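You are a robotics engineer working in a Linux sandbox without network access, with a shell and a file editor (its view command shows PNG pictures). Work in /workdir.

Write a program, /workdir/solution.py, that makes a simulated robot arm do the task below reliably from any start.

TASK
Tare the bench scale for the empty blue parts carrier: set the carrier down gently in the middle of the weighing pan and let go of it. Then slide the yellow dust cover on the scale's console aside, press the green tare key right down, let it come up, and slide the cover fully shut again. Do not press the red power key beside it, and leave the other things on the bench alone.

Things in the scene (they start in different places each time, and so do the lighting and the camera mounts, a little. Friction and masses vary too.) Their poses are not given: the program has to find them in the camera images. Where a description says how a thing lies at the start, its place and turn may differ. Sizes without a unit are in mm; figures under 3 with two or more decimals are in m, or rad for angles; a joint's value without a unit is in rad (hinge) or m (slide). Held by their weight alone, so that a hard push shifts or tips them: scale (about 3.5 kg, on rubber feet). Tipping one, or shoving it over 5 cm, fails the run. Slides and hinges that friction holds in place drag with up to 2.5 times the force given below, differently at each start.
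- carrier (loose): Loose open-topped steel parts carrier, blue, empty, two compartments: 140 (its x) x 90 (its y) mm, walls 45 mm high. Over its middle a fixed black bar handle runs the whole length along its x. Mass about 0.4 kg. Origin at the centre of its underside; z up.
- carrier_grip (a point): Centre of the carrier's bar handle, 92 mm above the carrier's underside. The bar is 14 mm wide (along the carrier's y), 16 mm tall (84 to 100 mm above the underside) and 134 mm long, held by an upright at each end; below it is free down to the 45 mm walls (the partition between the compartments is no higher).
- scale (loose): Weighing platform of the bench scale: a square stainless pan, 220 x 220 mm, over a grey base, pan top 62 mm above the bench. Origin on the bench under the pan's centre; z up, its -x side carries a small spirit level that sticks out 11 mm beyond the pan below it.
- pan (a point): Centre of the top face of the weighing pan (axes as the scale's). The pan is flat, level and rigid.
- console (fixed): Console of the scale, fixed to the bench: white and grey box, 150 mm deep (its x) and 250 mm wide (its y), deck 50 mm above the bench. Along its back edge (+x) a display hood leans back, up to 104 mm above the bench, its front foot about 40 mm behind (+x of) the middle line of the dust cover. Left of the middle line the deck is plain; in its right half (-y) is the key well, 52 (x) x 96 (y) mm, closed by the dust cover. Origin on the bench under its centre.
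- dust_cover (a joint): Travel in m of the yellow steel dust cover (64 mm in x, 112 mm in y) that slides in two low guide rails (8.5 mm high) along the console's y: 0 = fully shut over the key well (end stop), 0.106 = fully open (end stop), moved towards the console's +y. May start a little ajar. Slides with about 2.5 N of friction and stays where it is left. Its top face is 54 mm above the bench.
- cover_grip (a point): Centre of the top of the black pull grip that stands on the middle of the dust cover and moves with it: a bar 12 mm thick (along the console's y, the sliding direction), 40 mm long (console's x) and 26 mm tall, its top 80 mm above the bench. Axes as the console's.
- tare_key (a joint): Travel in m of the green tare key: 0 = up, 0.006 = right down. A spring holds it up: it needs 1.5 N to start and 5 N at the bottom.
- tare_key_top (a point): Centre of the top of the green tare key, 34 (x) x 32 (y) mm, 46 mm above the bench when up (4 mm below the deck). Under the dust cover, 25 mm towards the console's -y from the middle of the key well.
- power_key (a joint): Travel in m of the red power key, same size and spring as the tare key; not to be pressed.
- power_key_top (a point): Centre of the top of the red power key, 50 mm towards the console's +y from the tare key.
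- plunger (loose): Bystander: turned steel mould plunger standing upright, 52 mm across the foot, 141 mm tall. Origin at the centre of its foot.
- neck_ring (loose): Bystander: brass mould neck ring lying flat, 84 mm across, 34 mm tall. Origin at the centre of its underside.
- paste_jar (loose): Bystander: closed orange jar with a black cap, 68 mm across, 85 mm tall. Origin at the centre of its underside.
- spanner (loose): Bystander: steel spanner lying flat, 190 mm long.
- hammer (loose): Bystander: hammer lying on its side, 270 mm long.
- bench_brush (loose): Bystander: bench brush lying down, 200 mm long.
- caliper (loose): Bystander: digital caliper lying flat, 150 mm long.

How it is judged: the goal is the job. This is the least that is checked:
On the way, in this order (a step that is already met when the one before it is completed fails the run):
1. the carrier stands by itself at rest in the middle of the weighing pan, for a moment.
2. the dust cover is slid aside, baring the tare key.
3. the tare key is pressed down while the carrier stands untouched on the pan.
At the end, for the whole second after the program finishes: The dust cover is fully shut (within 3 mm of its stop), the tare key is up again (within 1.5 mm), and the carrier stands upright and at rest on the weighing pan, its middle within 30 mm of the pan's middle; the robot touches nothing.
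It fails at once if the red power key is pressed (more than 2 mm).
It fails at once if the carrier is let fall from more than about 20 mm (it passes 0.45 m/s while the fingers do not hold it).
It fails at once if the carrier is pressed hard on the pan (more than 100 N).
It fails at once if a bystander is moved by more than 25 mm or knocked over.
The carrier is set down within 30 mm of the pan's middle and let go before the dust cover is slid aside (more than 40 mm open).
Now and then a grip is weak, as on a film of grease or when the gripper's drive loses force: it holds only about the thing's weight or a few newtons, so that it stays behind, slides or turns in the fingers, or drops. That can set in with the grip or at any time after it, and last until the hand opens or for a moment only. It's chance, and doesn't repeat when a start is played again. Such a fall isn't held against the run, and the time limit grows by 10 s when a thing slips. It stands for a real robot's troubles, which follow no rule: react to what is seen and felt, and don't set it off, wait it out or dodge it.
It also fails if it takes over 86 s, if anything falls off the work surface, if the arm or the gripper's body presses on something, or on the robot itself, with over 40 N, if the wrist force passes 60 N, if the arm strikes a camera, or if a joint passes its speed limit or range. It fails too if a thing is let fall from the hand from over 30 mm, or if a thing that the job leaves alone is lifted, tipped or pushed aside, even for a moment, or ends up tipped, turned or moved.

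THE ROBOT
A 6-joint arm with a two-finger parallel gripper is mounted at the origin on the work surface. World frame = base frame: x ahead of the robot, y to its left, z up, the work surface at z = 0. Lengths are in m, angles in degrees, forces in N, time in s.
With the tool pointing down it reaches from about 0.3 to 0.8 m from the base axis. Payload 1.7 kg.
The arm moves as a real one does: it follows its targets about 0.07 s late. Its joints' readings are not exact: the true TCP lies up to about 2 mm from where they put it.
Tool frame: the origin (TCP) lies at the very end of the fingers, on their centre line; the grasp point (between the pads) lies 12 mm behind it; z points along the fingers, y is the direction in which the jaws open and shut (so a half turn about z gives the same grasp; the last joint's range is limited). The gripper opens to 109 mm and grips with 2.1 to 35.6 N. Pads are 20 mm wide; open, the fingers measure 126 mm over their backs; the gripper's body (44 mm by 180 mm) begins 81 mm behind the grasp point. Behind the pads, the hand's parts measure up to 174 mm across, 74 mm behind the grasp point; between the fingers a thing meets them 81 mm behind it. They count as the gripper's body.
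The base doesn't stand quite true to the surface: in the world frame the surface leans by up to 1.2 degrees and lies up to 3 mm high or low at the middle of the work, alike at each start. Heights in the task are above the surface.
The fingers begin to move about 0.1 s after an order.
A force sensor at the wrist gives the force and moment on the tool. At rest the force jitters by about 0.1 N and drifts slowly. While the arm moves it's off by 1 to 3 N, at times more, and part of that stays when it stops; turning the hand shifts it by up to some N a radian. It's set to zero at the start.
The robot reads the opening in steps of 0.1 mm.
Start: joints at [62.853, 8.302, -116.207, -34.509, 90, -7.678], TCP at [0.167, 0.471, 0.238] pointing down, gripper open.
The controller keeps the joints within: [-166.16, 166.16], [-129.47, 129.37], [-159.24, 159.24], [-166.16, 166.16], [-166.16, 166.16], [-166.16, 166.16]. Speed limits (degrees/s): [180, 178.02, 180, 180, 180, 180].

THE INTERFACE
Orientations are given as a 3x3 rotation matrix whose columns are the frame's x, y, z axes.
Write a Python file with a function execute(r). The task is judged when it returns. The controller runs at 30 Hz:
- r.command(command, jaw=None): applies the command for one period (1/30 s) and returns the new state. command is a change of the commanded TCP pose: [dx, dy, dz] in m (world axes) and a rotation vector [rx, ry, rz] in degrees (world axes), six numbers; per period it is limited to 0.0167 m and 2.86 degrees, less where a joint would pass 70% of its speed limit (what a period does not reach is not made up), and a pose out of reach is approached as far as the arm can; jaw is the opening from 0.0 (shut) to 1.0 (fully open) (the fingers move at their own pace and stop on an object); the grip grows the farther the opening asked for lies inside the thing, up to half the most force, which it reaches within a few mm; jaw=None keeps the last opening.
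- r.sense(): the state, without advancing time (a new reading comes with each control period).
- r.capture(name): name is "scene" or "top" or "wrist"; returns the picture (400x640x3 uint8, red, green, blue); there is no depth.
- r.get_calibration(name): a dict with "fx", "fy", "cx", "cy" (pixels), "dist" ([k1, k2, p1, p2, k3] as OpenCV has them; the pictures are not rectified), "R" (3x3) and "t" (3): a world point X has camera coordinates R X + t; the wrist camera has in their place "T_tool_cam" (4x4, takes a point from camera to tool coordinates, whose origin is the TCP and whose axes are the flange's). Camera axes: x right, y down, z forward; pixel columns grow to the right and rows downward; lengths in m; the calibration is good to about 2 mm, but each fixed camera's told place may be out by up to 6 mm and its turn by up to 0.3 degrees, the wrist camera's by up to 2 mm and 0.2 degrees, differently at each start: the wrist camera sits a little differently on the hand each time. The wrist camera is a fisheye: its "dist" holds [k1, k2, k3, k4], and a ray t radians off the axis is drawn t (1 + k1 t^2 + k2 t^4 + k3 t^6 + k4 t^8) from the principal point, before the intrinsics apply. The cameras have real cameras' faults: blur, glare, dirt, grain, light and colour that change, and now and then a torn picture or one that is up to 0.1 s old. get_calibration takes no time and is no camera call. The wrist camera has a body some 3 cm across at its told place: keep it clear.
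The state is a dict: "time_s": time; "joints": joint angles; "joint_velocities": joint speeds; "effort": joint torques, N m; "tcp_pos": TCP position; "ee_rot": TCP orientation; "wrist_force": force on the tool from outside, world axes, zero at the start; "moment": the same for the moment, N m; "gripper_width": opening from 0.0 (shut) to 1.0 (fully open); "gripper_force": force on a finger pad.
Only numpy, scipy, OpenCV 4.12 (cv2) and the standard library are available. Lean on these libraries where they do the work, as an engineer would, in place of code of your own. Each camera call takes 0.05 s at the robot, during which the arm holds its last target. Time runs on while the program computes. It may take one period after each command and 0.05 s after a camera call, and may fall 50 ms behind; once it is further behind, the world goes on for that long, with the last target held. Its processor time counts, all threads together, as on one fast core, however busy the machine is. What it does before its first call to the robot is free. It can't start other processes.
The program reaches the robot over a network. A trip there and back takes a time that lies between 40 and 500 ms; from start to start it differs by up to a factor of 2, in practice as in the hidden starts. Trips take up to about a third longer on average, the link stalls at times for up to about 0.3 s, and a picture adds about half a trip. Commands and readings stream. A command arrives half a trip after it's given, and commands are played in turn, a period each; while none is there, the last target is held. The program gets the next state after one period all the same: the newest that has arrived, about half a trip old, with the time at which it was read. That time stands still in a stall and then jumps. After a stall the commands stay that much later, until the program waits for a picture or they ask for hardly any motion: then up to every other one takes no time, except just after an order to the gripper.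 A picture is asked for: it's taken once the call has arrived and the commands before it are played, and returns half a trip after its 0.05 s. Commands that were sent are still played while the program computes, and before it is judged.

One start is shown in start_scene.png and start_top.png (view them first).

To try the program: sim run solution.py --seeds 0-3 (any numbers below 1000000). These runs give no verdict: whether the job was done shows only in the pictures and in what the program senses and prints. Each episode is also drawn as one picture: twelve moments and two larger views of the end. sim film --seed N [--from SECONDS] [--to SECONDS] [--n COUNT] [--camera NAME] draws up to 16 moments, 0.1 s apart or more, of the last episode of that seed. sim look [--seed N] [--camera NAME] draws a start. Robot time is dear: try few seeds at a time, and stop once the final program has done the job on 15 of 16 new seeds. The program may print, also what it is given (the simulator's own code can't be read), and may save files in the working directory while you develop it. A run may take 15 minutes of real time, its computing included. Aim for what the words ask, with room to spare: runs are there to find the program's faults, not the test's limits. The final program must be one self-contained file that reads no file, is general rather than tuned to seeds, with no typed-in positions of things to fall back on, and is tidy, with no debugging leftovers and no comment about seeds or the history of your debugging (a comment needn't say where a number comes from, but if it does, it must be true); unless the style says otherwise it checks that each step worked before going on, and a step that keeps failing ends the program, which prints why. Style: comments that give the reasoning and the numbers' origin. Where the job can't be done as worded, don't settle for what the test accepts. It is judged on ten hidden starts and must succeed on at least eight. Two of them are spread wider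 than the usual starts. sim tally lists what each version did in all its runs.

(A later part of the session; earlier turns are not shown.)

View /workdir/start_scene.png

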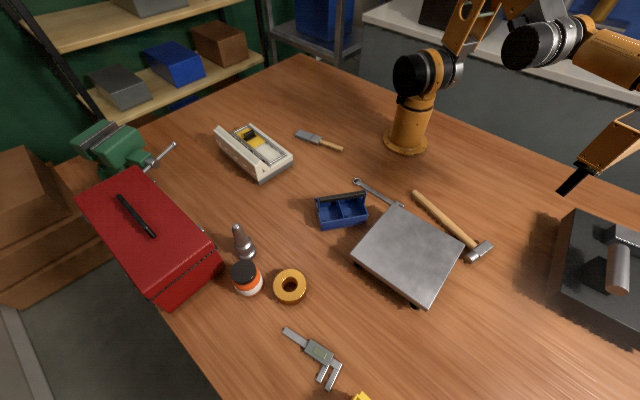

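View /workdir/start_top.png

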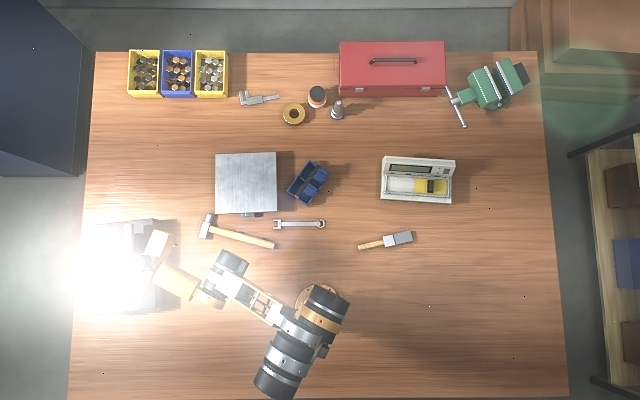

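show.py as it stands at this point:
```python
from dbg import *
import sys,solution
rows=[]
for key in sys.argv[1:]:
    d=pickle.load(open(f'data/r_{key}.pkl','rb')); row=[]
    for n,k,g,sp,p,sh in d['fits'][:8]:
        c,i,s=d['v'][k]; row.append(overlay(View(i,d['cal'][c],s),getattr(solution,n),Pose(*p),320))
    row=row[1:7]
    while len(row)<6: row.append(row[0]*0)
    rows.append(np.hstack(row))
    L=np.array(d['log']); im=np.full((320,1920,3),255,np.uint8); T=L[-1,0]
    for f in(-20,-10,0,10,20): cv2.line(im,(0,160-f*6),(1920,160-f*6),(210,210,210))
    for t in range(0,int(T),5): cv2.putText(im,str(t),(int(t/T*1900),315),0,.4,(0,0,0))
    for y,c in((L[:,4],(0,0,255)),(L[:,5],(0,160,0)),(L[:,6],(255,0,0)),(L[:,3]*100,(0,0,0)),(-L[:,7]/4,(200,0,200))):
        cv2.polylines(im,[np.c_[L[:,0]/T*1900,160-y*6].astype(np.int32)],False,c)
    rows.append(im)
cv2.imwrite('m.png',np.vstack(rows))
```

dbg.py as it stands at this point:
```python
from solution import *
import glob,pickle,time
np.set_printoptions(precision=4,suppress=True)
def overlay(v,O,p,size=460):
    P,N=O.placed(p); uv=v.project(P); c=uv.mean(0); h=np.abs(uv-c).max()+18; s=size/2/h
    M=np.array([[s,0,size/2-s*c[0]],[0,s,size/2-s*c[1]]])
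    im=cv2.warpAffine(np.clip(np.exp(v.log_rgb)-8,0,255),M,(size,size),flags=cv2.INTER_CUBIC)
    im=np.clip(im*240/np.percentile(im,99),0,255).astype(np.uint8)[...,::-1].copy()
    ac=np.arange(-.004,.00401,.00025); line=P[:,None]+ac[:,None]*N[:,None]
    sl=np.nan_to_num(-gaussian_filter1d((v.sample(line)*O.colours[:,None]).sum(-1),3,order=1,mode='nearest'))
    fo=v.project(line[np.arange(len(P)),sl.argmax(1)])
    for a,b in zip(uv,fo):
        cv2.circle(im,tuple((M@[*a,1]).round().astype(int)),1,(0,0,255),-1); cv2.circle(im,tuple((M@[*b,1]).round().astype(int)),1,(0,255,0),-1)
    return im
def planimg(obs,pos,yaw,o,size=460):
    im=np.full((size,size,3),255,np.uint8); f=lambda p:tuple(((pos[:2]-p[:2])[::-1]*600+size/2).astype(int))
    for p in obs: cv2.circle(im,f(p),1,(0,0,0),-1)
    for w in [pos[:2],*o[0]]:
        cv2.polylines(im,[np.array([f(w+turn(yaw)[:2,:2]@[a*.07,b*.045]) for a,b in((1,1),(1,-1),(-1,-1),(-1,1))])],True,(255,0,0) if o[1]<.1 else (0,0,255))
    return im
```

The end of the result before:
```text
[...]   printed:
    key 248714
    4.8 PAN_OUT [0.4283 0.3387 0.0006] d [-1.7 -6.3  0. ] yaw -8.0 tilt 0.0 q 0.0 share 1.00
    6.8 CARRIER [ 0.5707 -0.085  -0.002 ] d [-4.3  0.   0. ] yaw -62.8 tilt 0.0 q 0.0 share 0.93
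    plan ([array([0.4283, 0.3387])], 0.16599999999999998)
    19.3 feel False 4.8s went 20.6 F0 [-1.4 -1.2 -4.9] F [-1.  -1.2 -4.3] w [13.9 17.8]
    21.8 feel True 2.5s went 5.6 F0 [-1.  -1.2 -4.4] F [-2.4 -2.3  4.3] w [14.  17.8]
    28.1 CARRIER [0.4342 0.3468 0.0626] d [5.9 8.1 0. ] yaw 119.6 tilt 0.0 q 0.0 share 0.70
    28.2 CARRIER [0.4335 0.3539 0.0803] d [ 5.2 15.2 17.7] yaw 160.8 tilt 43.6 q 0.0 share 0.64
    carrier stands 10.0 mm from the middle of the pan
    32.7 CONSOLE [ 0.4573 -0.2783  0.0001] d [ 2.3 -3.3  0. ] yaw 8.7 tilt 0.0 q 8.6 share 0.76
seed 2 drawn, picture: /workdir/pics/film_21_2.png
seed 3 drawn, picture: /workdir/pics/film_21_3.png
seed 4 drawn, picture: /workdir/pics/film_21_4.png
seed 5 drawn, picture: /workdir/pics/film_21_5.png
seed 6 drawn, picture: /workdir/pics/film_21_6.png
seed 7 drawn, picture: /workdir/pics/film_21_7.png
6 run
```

```bash
cd /workdir; python3 show.py 77233 248714; python3 - <<'E'
import pickle,numpy as np
np.set_printoptions(precision=2,suppress=True,linewidth=170)
d=pickle.load(open('data/r_205407.pkl','rb')); L=np.array(d['log'])
L[:,1:4]*=1e3; L[:,9:]*=1e3
print(L[(L[:,0]>29.4)&(L[:,0]<31.4)])
d=pickle.load(open('data/r_248714.pkl','rb'))
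for n,i,s in d['v']: print(s['time_s'],s['joints'],s['tcp_pos'],s['ee_rot'][:,2])
E
```

View /workdir/m.png

View /workdir/pics/film_21_7.png

```text
[[ 29.42 493.43 176.33  63.63   0.29   1.47  -0.19  39.96   0.     0.     0.     0.  ]
 [ 29.44 493.43 176.34  63.64   0.57   1.74  -0.01  39.96   0.     0.     0.     0.  ]
 [ 29.48 493.42 176.34  63.62   0.36   1.58  -0.05  39.96   0.     0.     0.     0.  ]
 [ 29.52 493.42 176.34  63.62   0.23   1.11  -0.28  39.96   0.     0.     0.     0.  ]
 [ 29.55 493.4  176.36  63.6    0.33   1.36  -0.03  39.96   0.     0.     0.     0.  ]
 [ 29.58 493.41 176.35  63.62   0.04   1.32  -0.12  39.96   0.     0.     0.     0.  ]
 [ 29.61 493.42 176.36  63.62   0.25   1.43   0.15  38.84   0.     0.     0.     0.  ]
 [ 29.65 493.41 176.37  63.62   0.14   1.82  -0.23  34.65   0.     0.     0.     0.  ]
 [ 29.68 493.42 176.35  63.63   0.26   1.72  -0.11  31.38   0.     0.     0.     0.  ]
 [ 29.72 493.41 176.35  63.61   0.17   1.26  -0.18  25.45   0.     0.     0.     0.  ]
 [ 29.74 493.43 176.35  63.63   0.08   1.44  -0.04  21.67   0.     0.     0.     0.  ]
 [ 29.78 493.43 176.61  63.66   3.1    5.38  -1.67  15.74   1.84   0.     0.     0.  ]
 [ 29.82 493.39 176.76  63.67   4.36   4.94  -2.02  13.08   1.84   0.     0.     0.  ]
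 [ 29.85 493.39 176.76  63.67   4.62   4.26  -2.23  11.96  17.8    0.     0.     0.  ]
 [ 29.88 493.38 176.77  63.67   4.73   3.95  -2.14  11.96  17.81   0.     0.     0.  ]
 [ 29.92 493.38 176.76  63.67   4.89   3.96  -2.38  11.96  17.81   0.     0.     0.  ]
 [ 29.94 493.38 176.76  63.67   4.84   3.88  -2.12  11.96  17.81   0.     0.     0.  ]
 [ 29.98 493.4  176.76  63.68   4.45   3.99  -2.35  11.96  17.81   0.02   0.1    0.  ]
 [ 30.02 493.39 176.76  63.68   4.73   4.17  -2.15  11.96  17.81   0.05   0.3    0.  ]
 [ 30.04 493.38 176.76  63.67   4.71   3.94  -2.43  11.96  17.81   0.08   0.5    0.  ]
 [ 30.07 493.39 176.78  63.69   4.83   3.96  -2.46  11.96  17.81   0.12   0.68   0.  ]
 [ 30.11 493.38 176.76  63.67   4.78   4.01  -2.22  11.96  17.81   0.15   0.86   0.  ]
 [ 30.15 493.38 176.8   63.68   5.37   2.85  -2.54  11.96  17.81   0.17   1.02   0.  ]
 [ 30.18 493.37 176.78  63.67   6.48   1.93  -3.02  11.96  17.81   0.2    1.18   0.01]
 [ 30.22 493.34 176.81  63.69   9.38  -0.04  -4.77  11.96  17.8    0.23   1.34   0.01]
 [ 30.25 493.31 176.84  63.71  12.15  -2.23  -6.66  11.96  17.79   0.25   1.48   0.01]
 [ 30.27 493.34 176.91  63.73  11.47  -4.18  -8.71  11.96  17.78   0.27   1.61   0.01]
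 [ 30.32 493.42 177.57  63.82  15.4   -4.44 -20.45  11.96  17.76   0.3    1.74   0.01]
 [ 30.35 493.51 178.31  63.82  17.52  -5.05 -23.19  11.96  17.76   0.32   1.85   0.01]
 [ 30.38 493.73 179.42  63.81  16.06  -4.73 -21.39  11.96  17.76  -0.86  -4.54   0.04]
 [ 30.42 493.97 180.83  63.8   14.63  -4.76 -19.54  11.96  17.76  -0.86  -4.54   0.04]
 [ 30.45 494.23 182.45  63.79  14.73  -4.85 -19.22  11.96  17.76  -0.86  -4.54   0.04]
 [ 30.48 494.52 184.04  63.8   15.8   -2.65 -20.78  11.96  17.76   0.     0.     0.  ]
 [ 30.52 494.54 184.28  63.8   16.68  -1.07 -20.92  11.96  17.76   0.     0.     0.  ]
 [ 30.55 494.41 183.47  63.71  15.29   3.78 -10.32  11.96  17.79   0.     0.     0.  ]
 [ 30.58 494.08 181.15  63.69  10.29   3.98  -5.03  11.96  17.81   0.     0.     0.  ]
 [ 30.61 493.73 179.15  63.68  10.25   2.75  -3.3   11.96  17.81   0.     0.     0.  ]
 [ 30.65 493.4  177.16  63.71  11.86   2.73  -6.53  11.96  17.79   0.     0.     0.  ]
 [ 30.68 493.32 176.67  63.72  11.48   3.08  -7.71  11.96  17.79   0.     0.     0.  ]
 [ 30.72 493.31 176.65  63.71  11.58   3.17  -7.98  11.96  17.79   0.     0.     0.  ]
 [ 30.75 493.32 176.65  63.71  11.57   3.3   -7.89  11.96  17.79   0.     0.     0.  ]
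 [ 30.78 493.31 176.64  63.7   11.3    3.48  -7.72  11.96  17.79   0.     0.     0.  ]
 [ 30.82 493.33 176.65  63.73  11.86   3.14  -8.07  11.96  17.79   0.     0.     0.  ]
 [ 30.85 493.31 176.64  63.72  11.48   3.26  -8.02  11.96  17.79   0.     0.     0.  ]
 [ 30.88 493.32 176.65  63.71  11.66   3.38  -8.12  11.96  17.79   0.     0.     0.  ]
 [ 30.91 493.31 176.65  63.72  11.54   3.54  -8.21  11.96  17.79   0.     0.     0.  ]
 [ 30.95 493.31 176.68  63.72  11.72   3.51  -7.77  11.96  17.79   0.     0.     0.  ]
 [ 30.98 493.31 176.66  63.72  11.39   2.96  -7.89  11.96  17.79   0.     0.     0.  ]
 [ 31.01 493.32 176.66  63.72  11.46   3.33  -8.04  11.96  17.79   0.     0.     0.  ]
 [ 31.04 493.31 176.65  63.71  11.22   3.51  -7.88  11.96  17.79   0.     0.     0.  ]
 [ 31.08 493.3  176.65  63.71  11.31   3.33  -8.21  11.96  17.79   0.     0.     0.  ]
 [ 31.12 493.3  176.66  63.71  11.4    3.4   -8.23  11.96  17.79   0.     0.     0.  ]
 [ 31.15 493.32 176.64  63.71  11.46   3.29  -7.88  11.96  17.79   0.     0.     0.  ]
 [ 31.18 493.31 176.65  63.71  11.48   3.17  -8.04  11.96  17.79   0.     0.     0.  ]
 [ 31.21 493.09 176.7   63.64  -0.43   1.92   0.01  13.08   0.     0.     0.     0.  ]
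 [ 31.25 492.66 176.59  63.34   0.69   1.73   0.15  17.27   0.     0.     0.     0.  ]
 [ 31.27 492.4  176.53  63.16   0.23   1.6   -0.28  20.54   0.     0.     0.     0.  ]
 [ 31.32 492.22 176.5   63.07   0.38   1.45  -0.2   26.47   0.     0.     0.     0.  ]
 [ 31.35 492.19 176.55  63.15   0.41   1.47  -0.13  31.48   0.     0.     0.     0.  ]
 [ 31.38 492.25 176.58  63.29   0.03   1.6   -0.28  34.95   0.     0.     0.     0.  ]]
0.1167 [  62.85    8.34 -116.26  -34.49   90.     -7.68] [0.17 0.47 0.24] [-0. -0. -1.]
0.2667 [  62.85    8.34 -116.26  -34.49   90.     -7.68] [0.17 0.47 0.24] [-0. -0. -1.]
2.6917 [  -7.27   -5.91 -116.96  -21.26   90.     -7.21] [0.44 0.01 0.3 ] [ 0. -0. -1.]
4.775 [  38.53   11.31 -114.65  -35.72   90.03   48.39] [0.36 0.37 0.23] [-0. -0. -1.]
6.8333 [  -8.54   19.8  -112.22  -42.4    90.04   51.65] [ 0.55 -0.01  0.19] [ 0.01 -0.   -1.  ]
28.0583 [ -40.24    5.55 -134.47  -49.94  105.91  166.13] [ 0.41 -0.18  0.19] [ 0.18  0.21 -0.96]
32.6083 [-149.15  -24.08 -152.5   -32.69  111.57  166.13] [-0.15 -0.26  0.19] [ 0.27 -0.27 -0.93]
```

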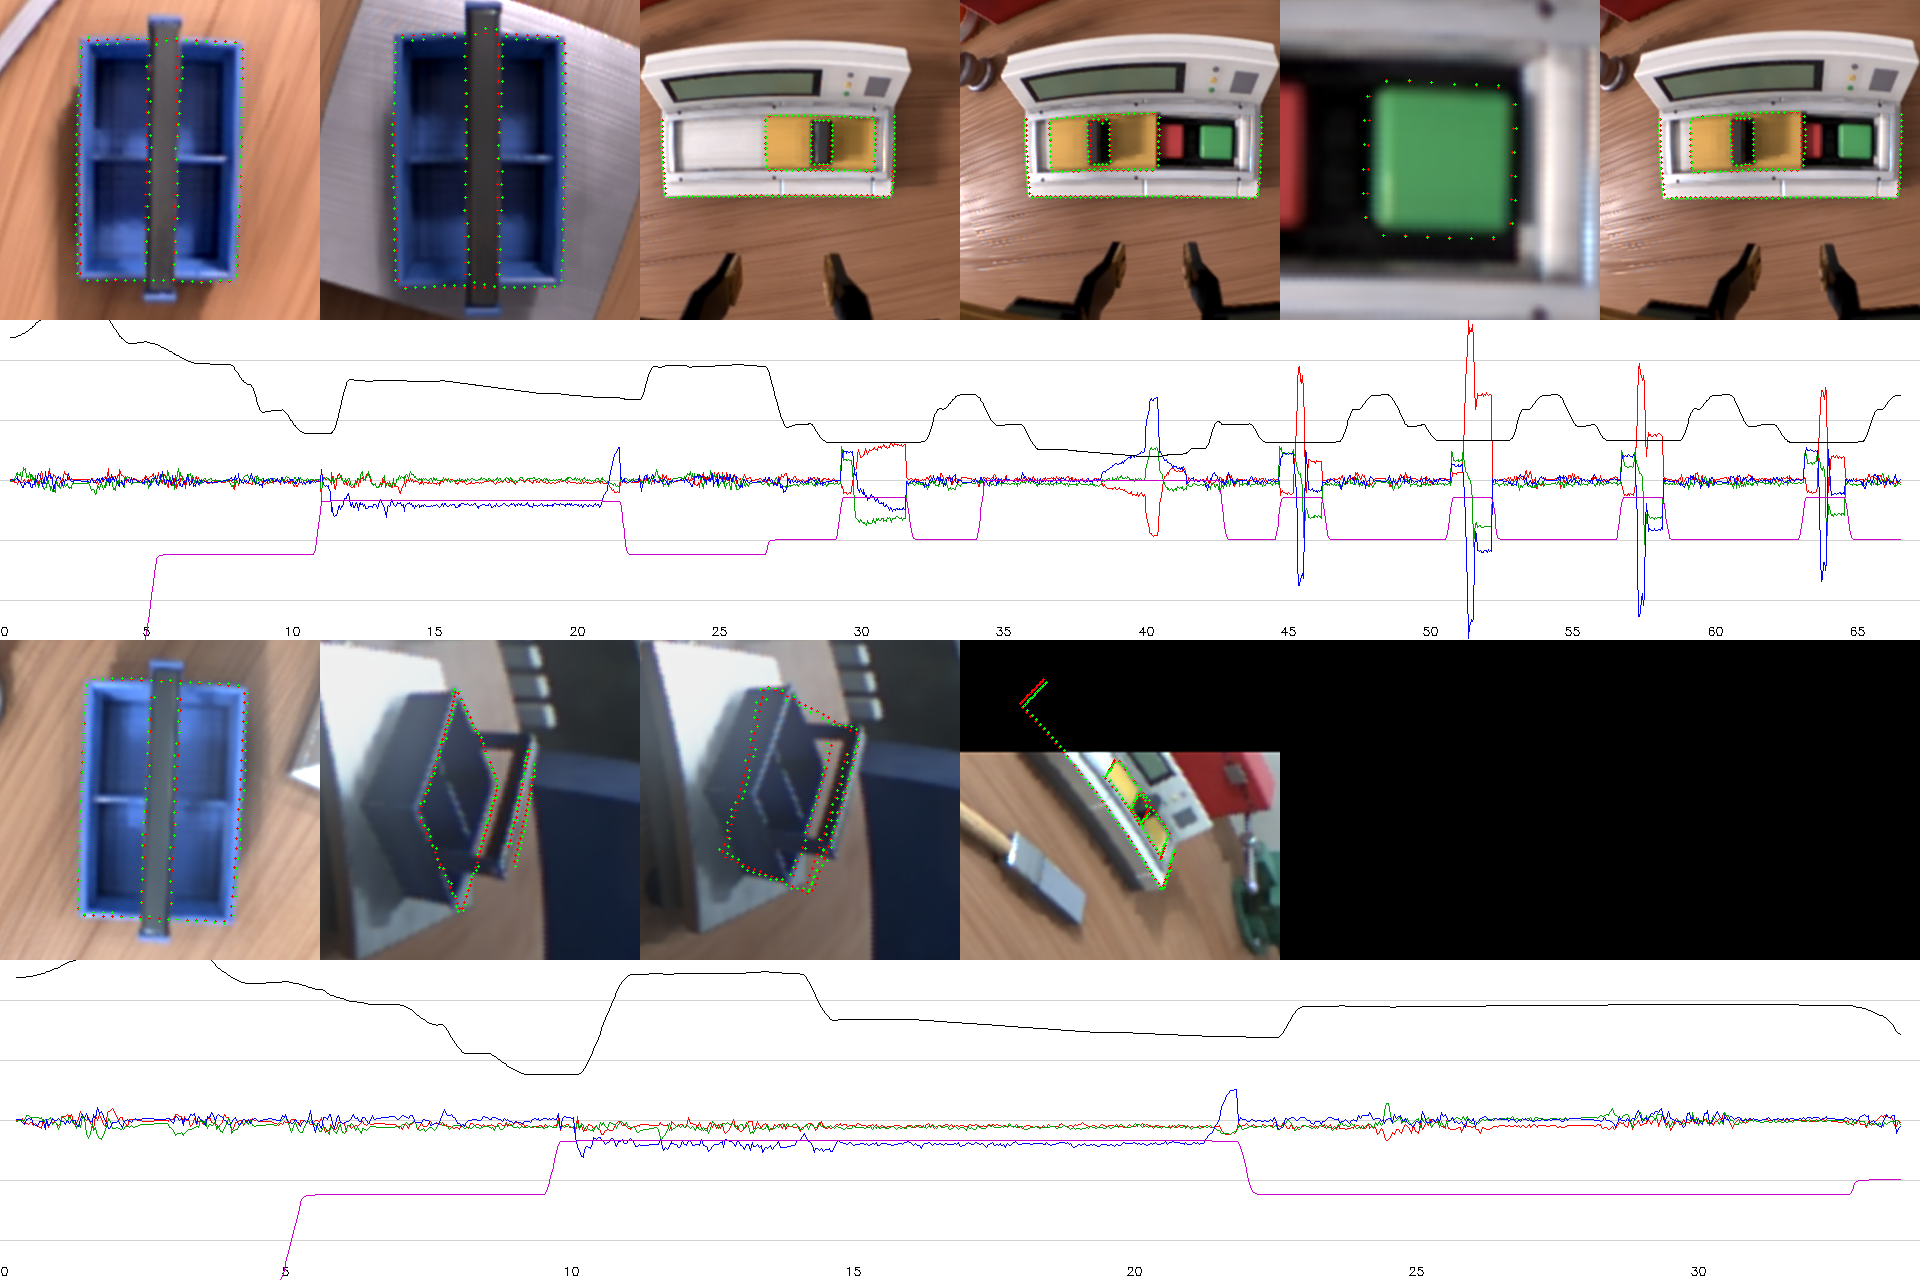

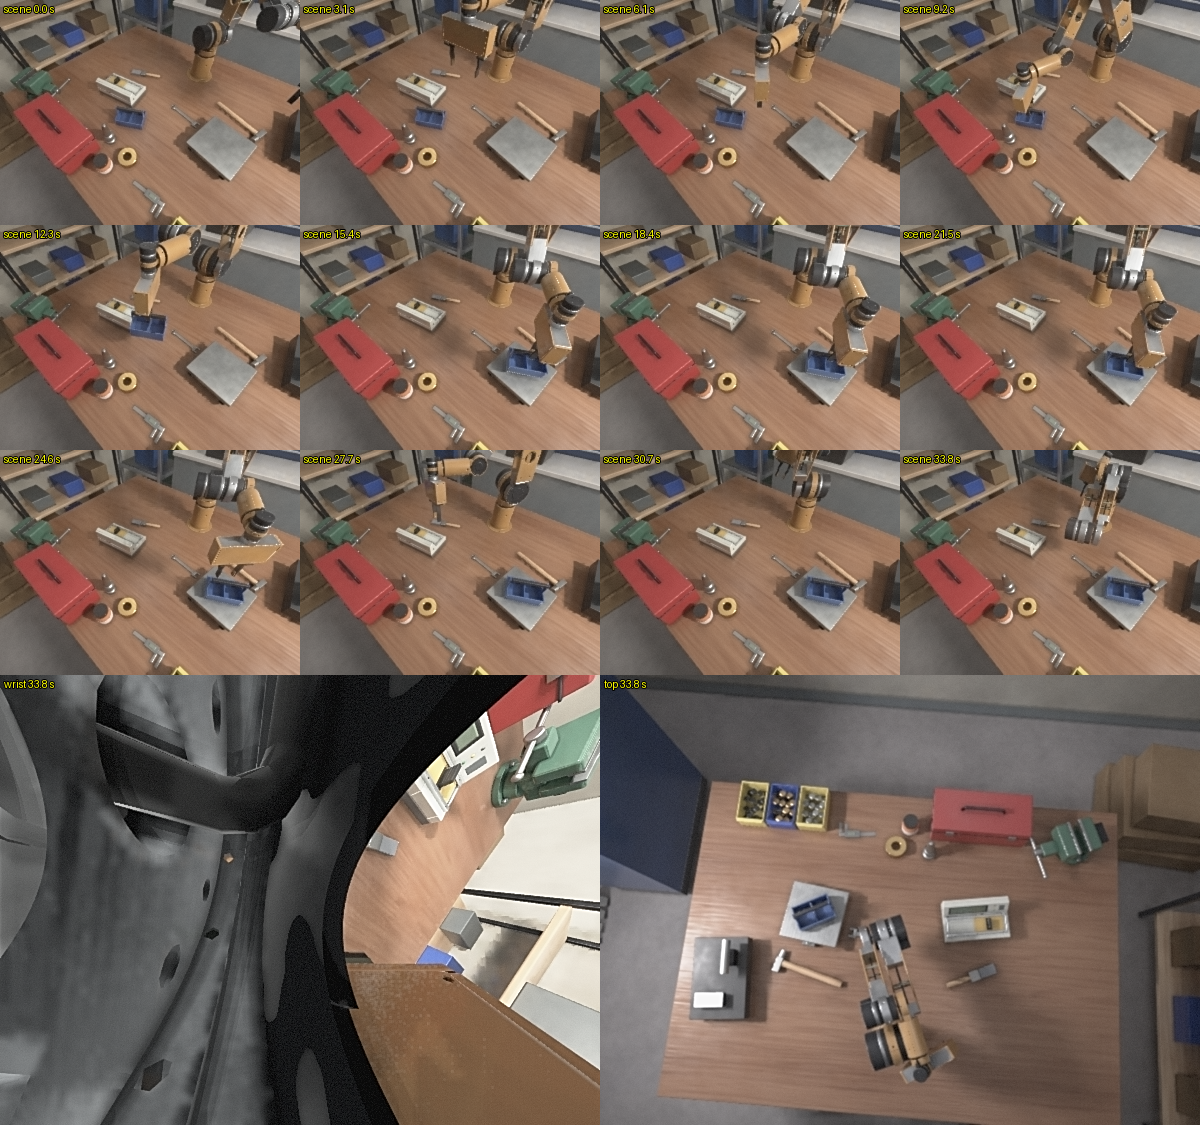

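```bash
cd /workdir; cat > t7.py <<'E'
from dbg import *
I=[];J=[]
for f in sorted(glob.glob('data/r_*')):
    d=pickle.load(open(f,'rb')); n,i,s=d['v'][4]; v=View(i,d['cal'][n],s); w=s['gripper_width']*.109/2
    P=np.array([[a,b*w,z] for a in(-.01,.01) for b in(-1,1) for z in(0,-.024)])@s['ee_rot'].T+s['tcp_pos']
    im=cv2.resize(i[220:300,240:400,::-1],None,fx=3,fy=3,interpolation=cv2.INTER_CUBIC)
    for u in v.project(P): cv2.circle(im,tuple(((u-[240,220]+.5)*3).astype(int)),2,(0,255,0),-1)
    cv2.putText(im,f[7:-4],(5,15),0,.5,(255,255,255)); I.append(im); J.append(planimg(*d['plan'],480)); print(f,d['cal'][n]['T_tool_cam'][:3,3])
cv2.imwrite('m.png',np.vstack([np.hstack(K[i:i+4]) for K in (I,J) for i in(0,4)]))
E
python3 t7.py
```

View /workdir/m.png

```text
data/r_116410.pkl [ 0.0761  0.0108 -0.1632]
data/r_158082.pkl [ 0.0761  0.0108 -0.1632]
data/r_205407.pkl [ 0.0761  0.0108 -0.1632]
data/r_248714.pkl [ 0.0761  0.0108 -0.1632]
data/r_310758.pkl [ 0.0761  0.0108 -0.1632]
data/r_57296.pkl [ 0.0761  0.0108 -0.1632]
data/r_77233.pkl [ 0.0761  0.0108 -0.1632]
data/r_9971.pkl [ 0.0761  0.0108 -0.1632]
```

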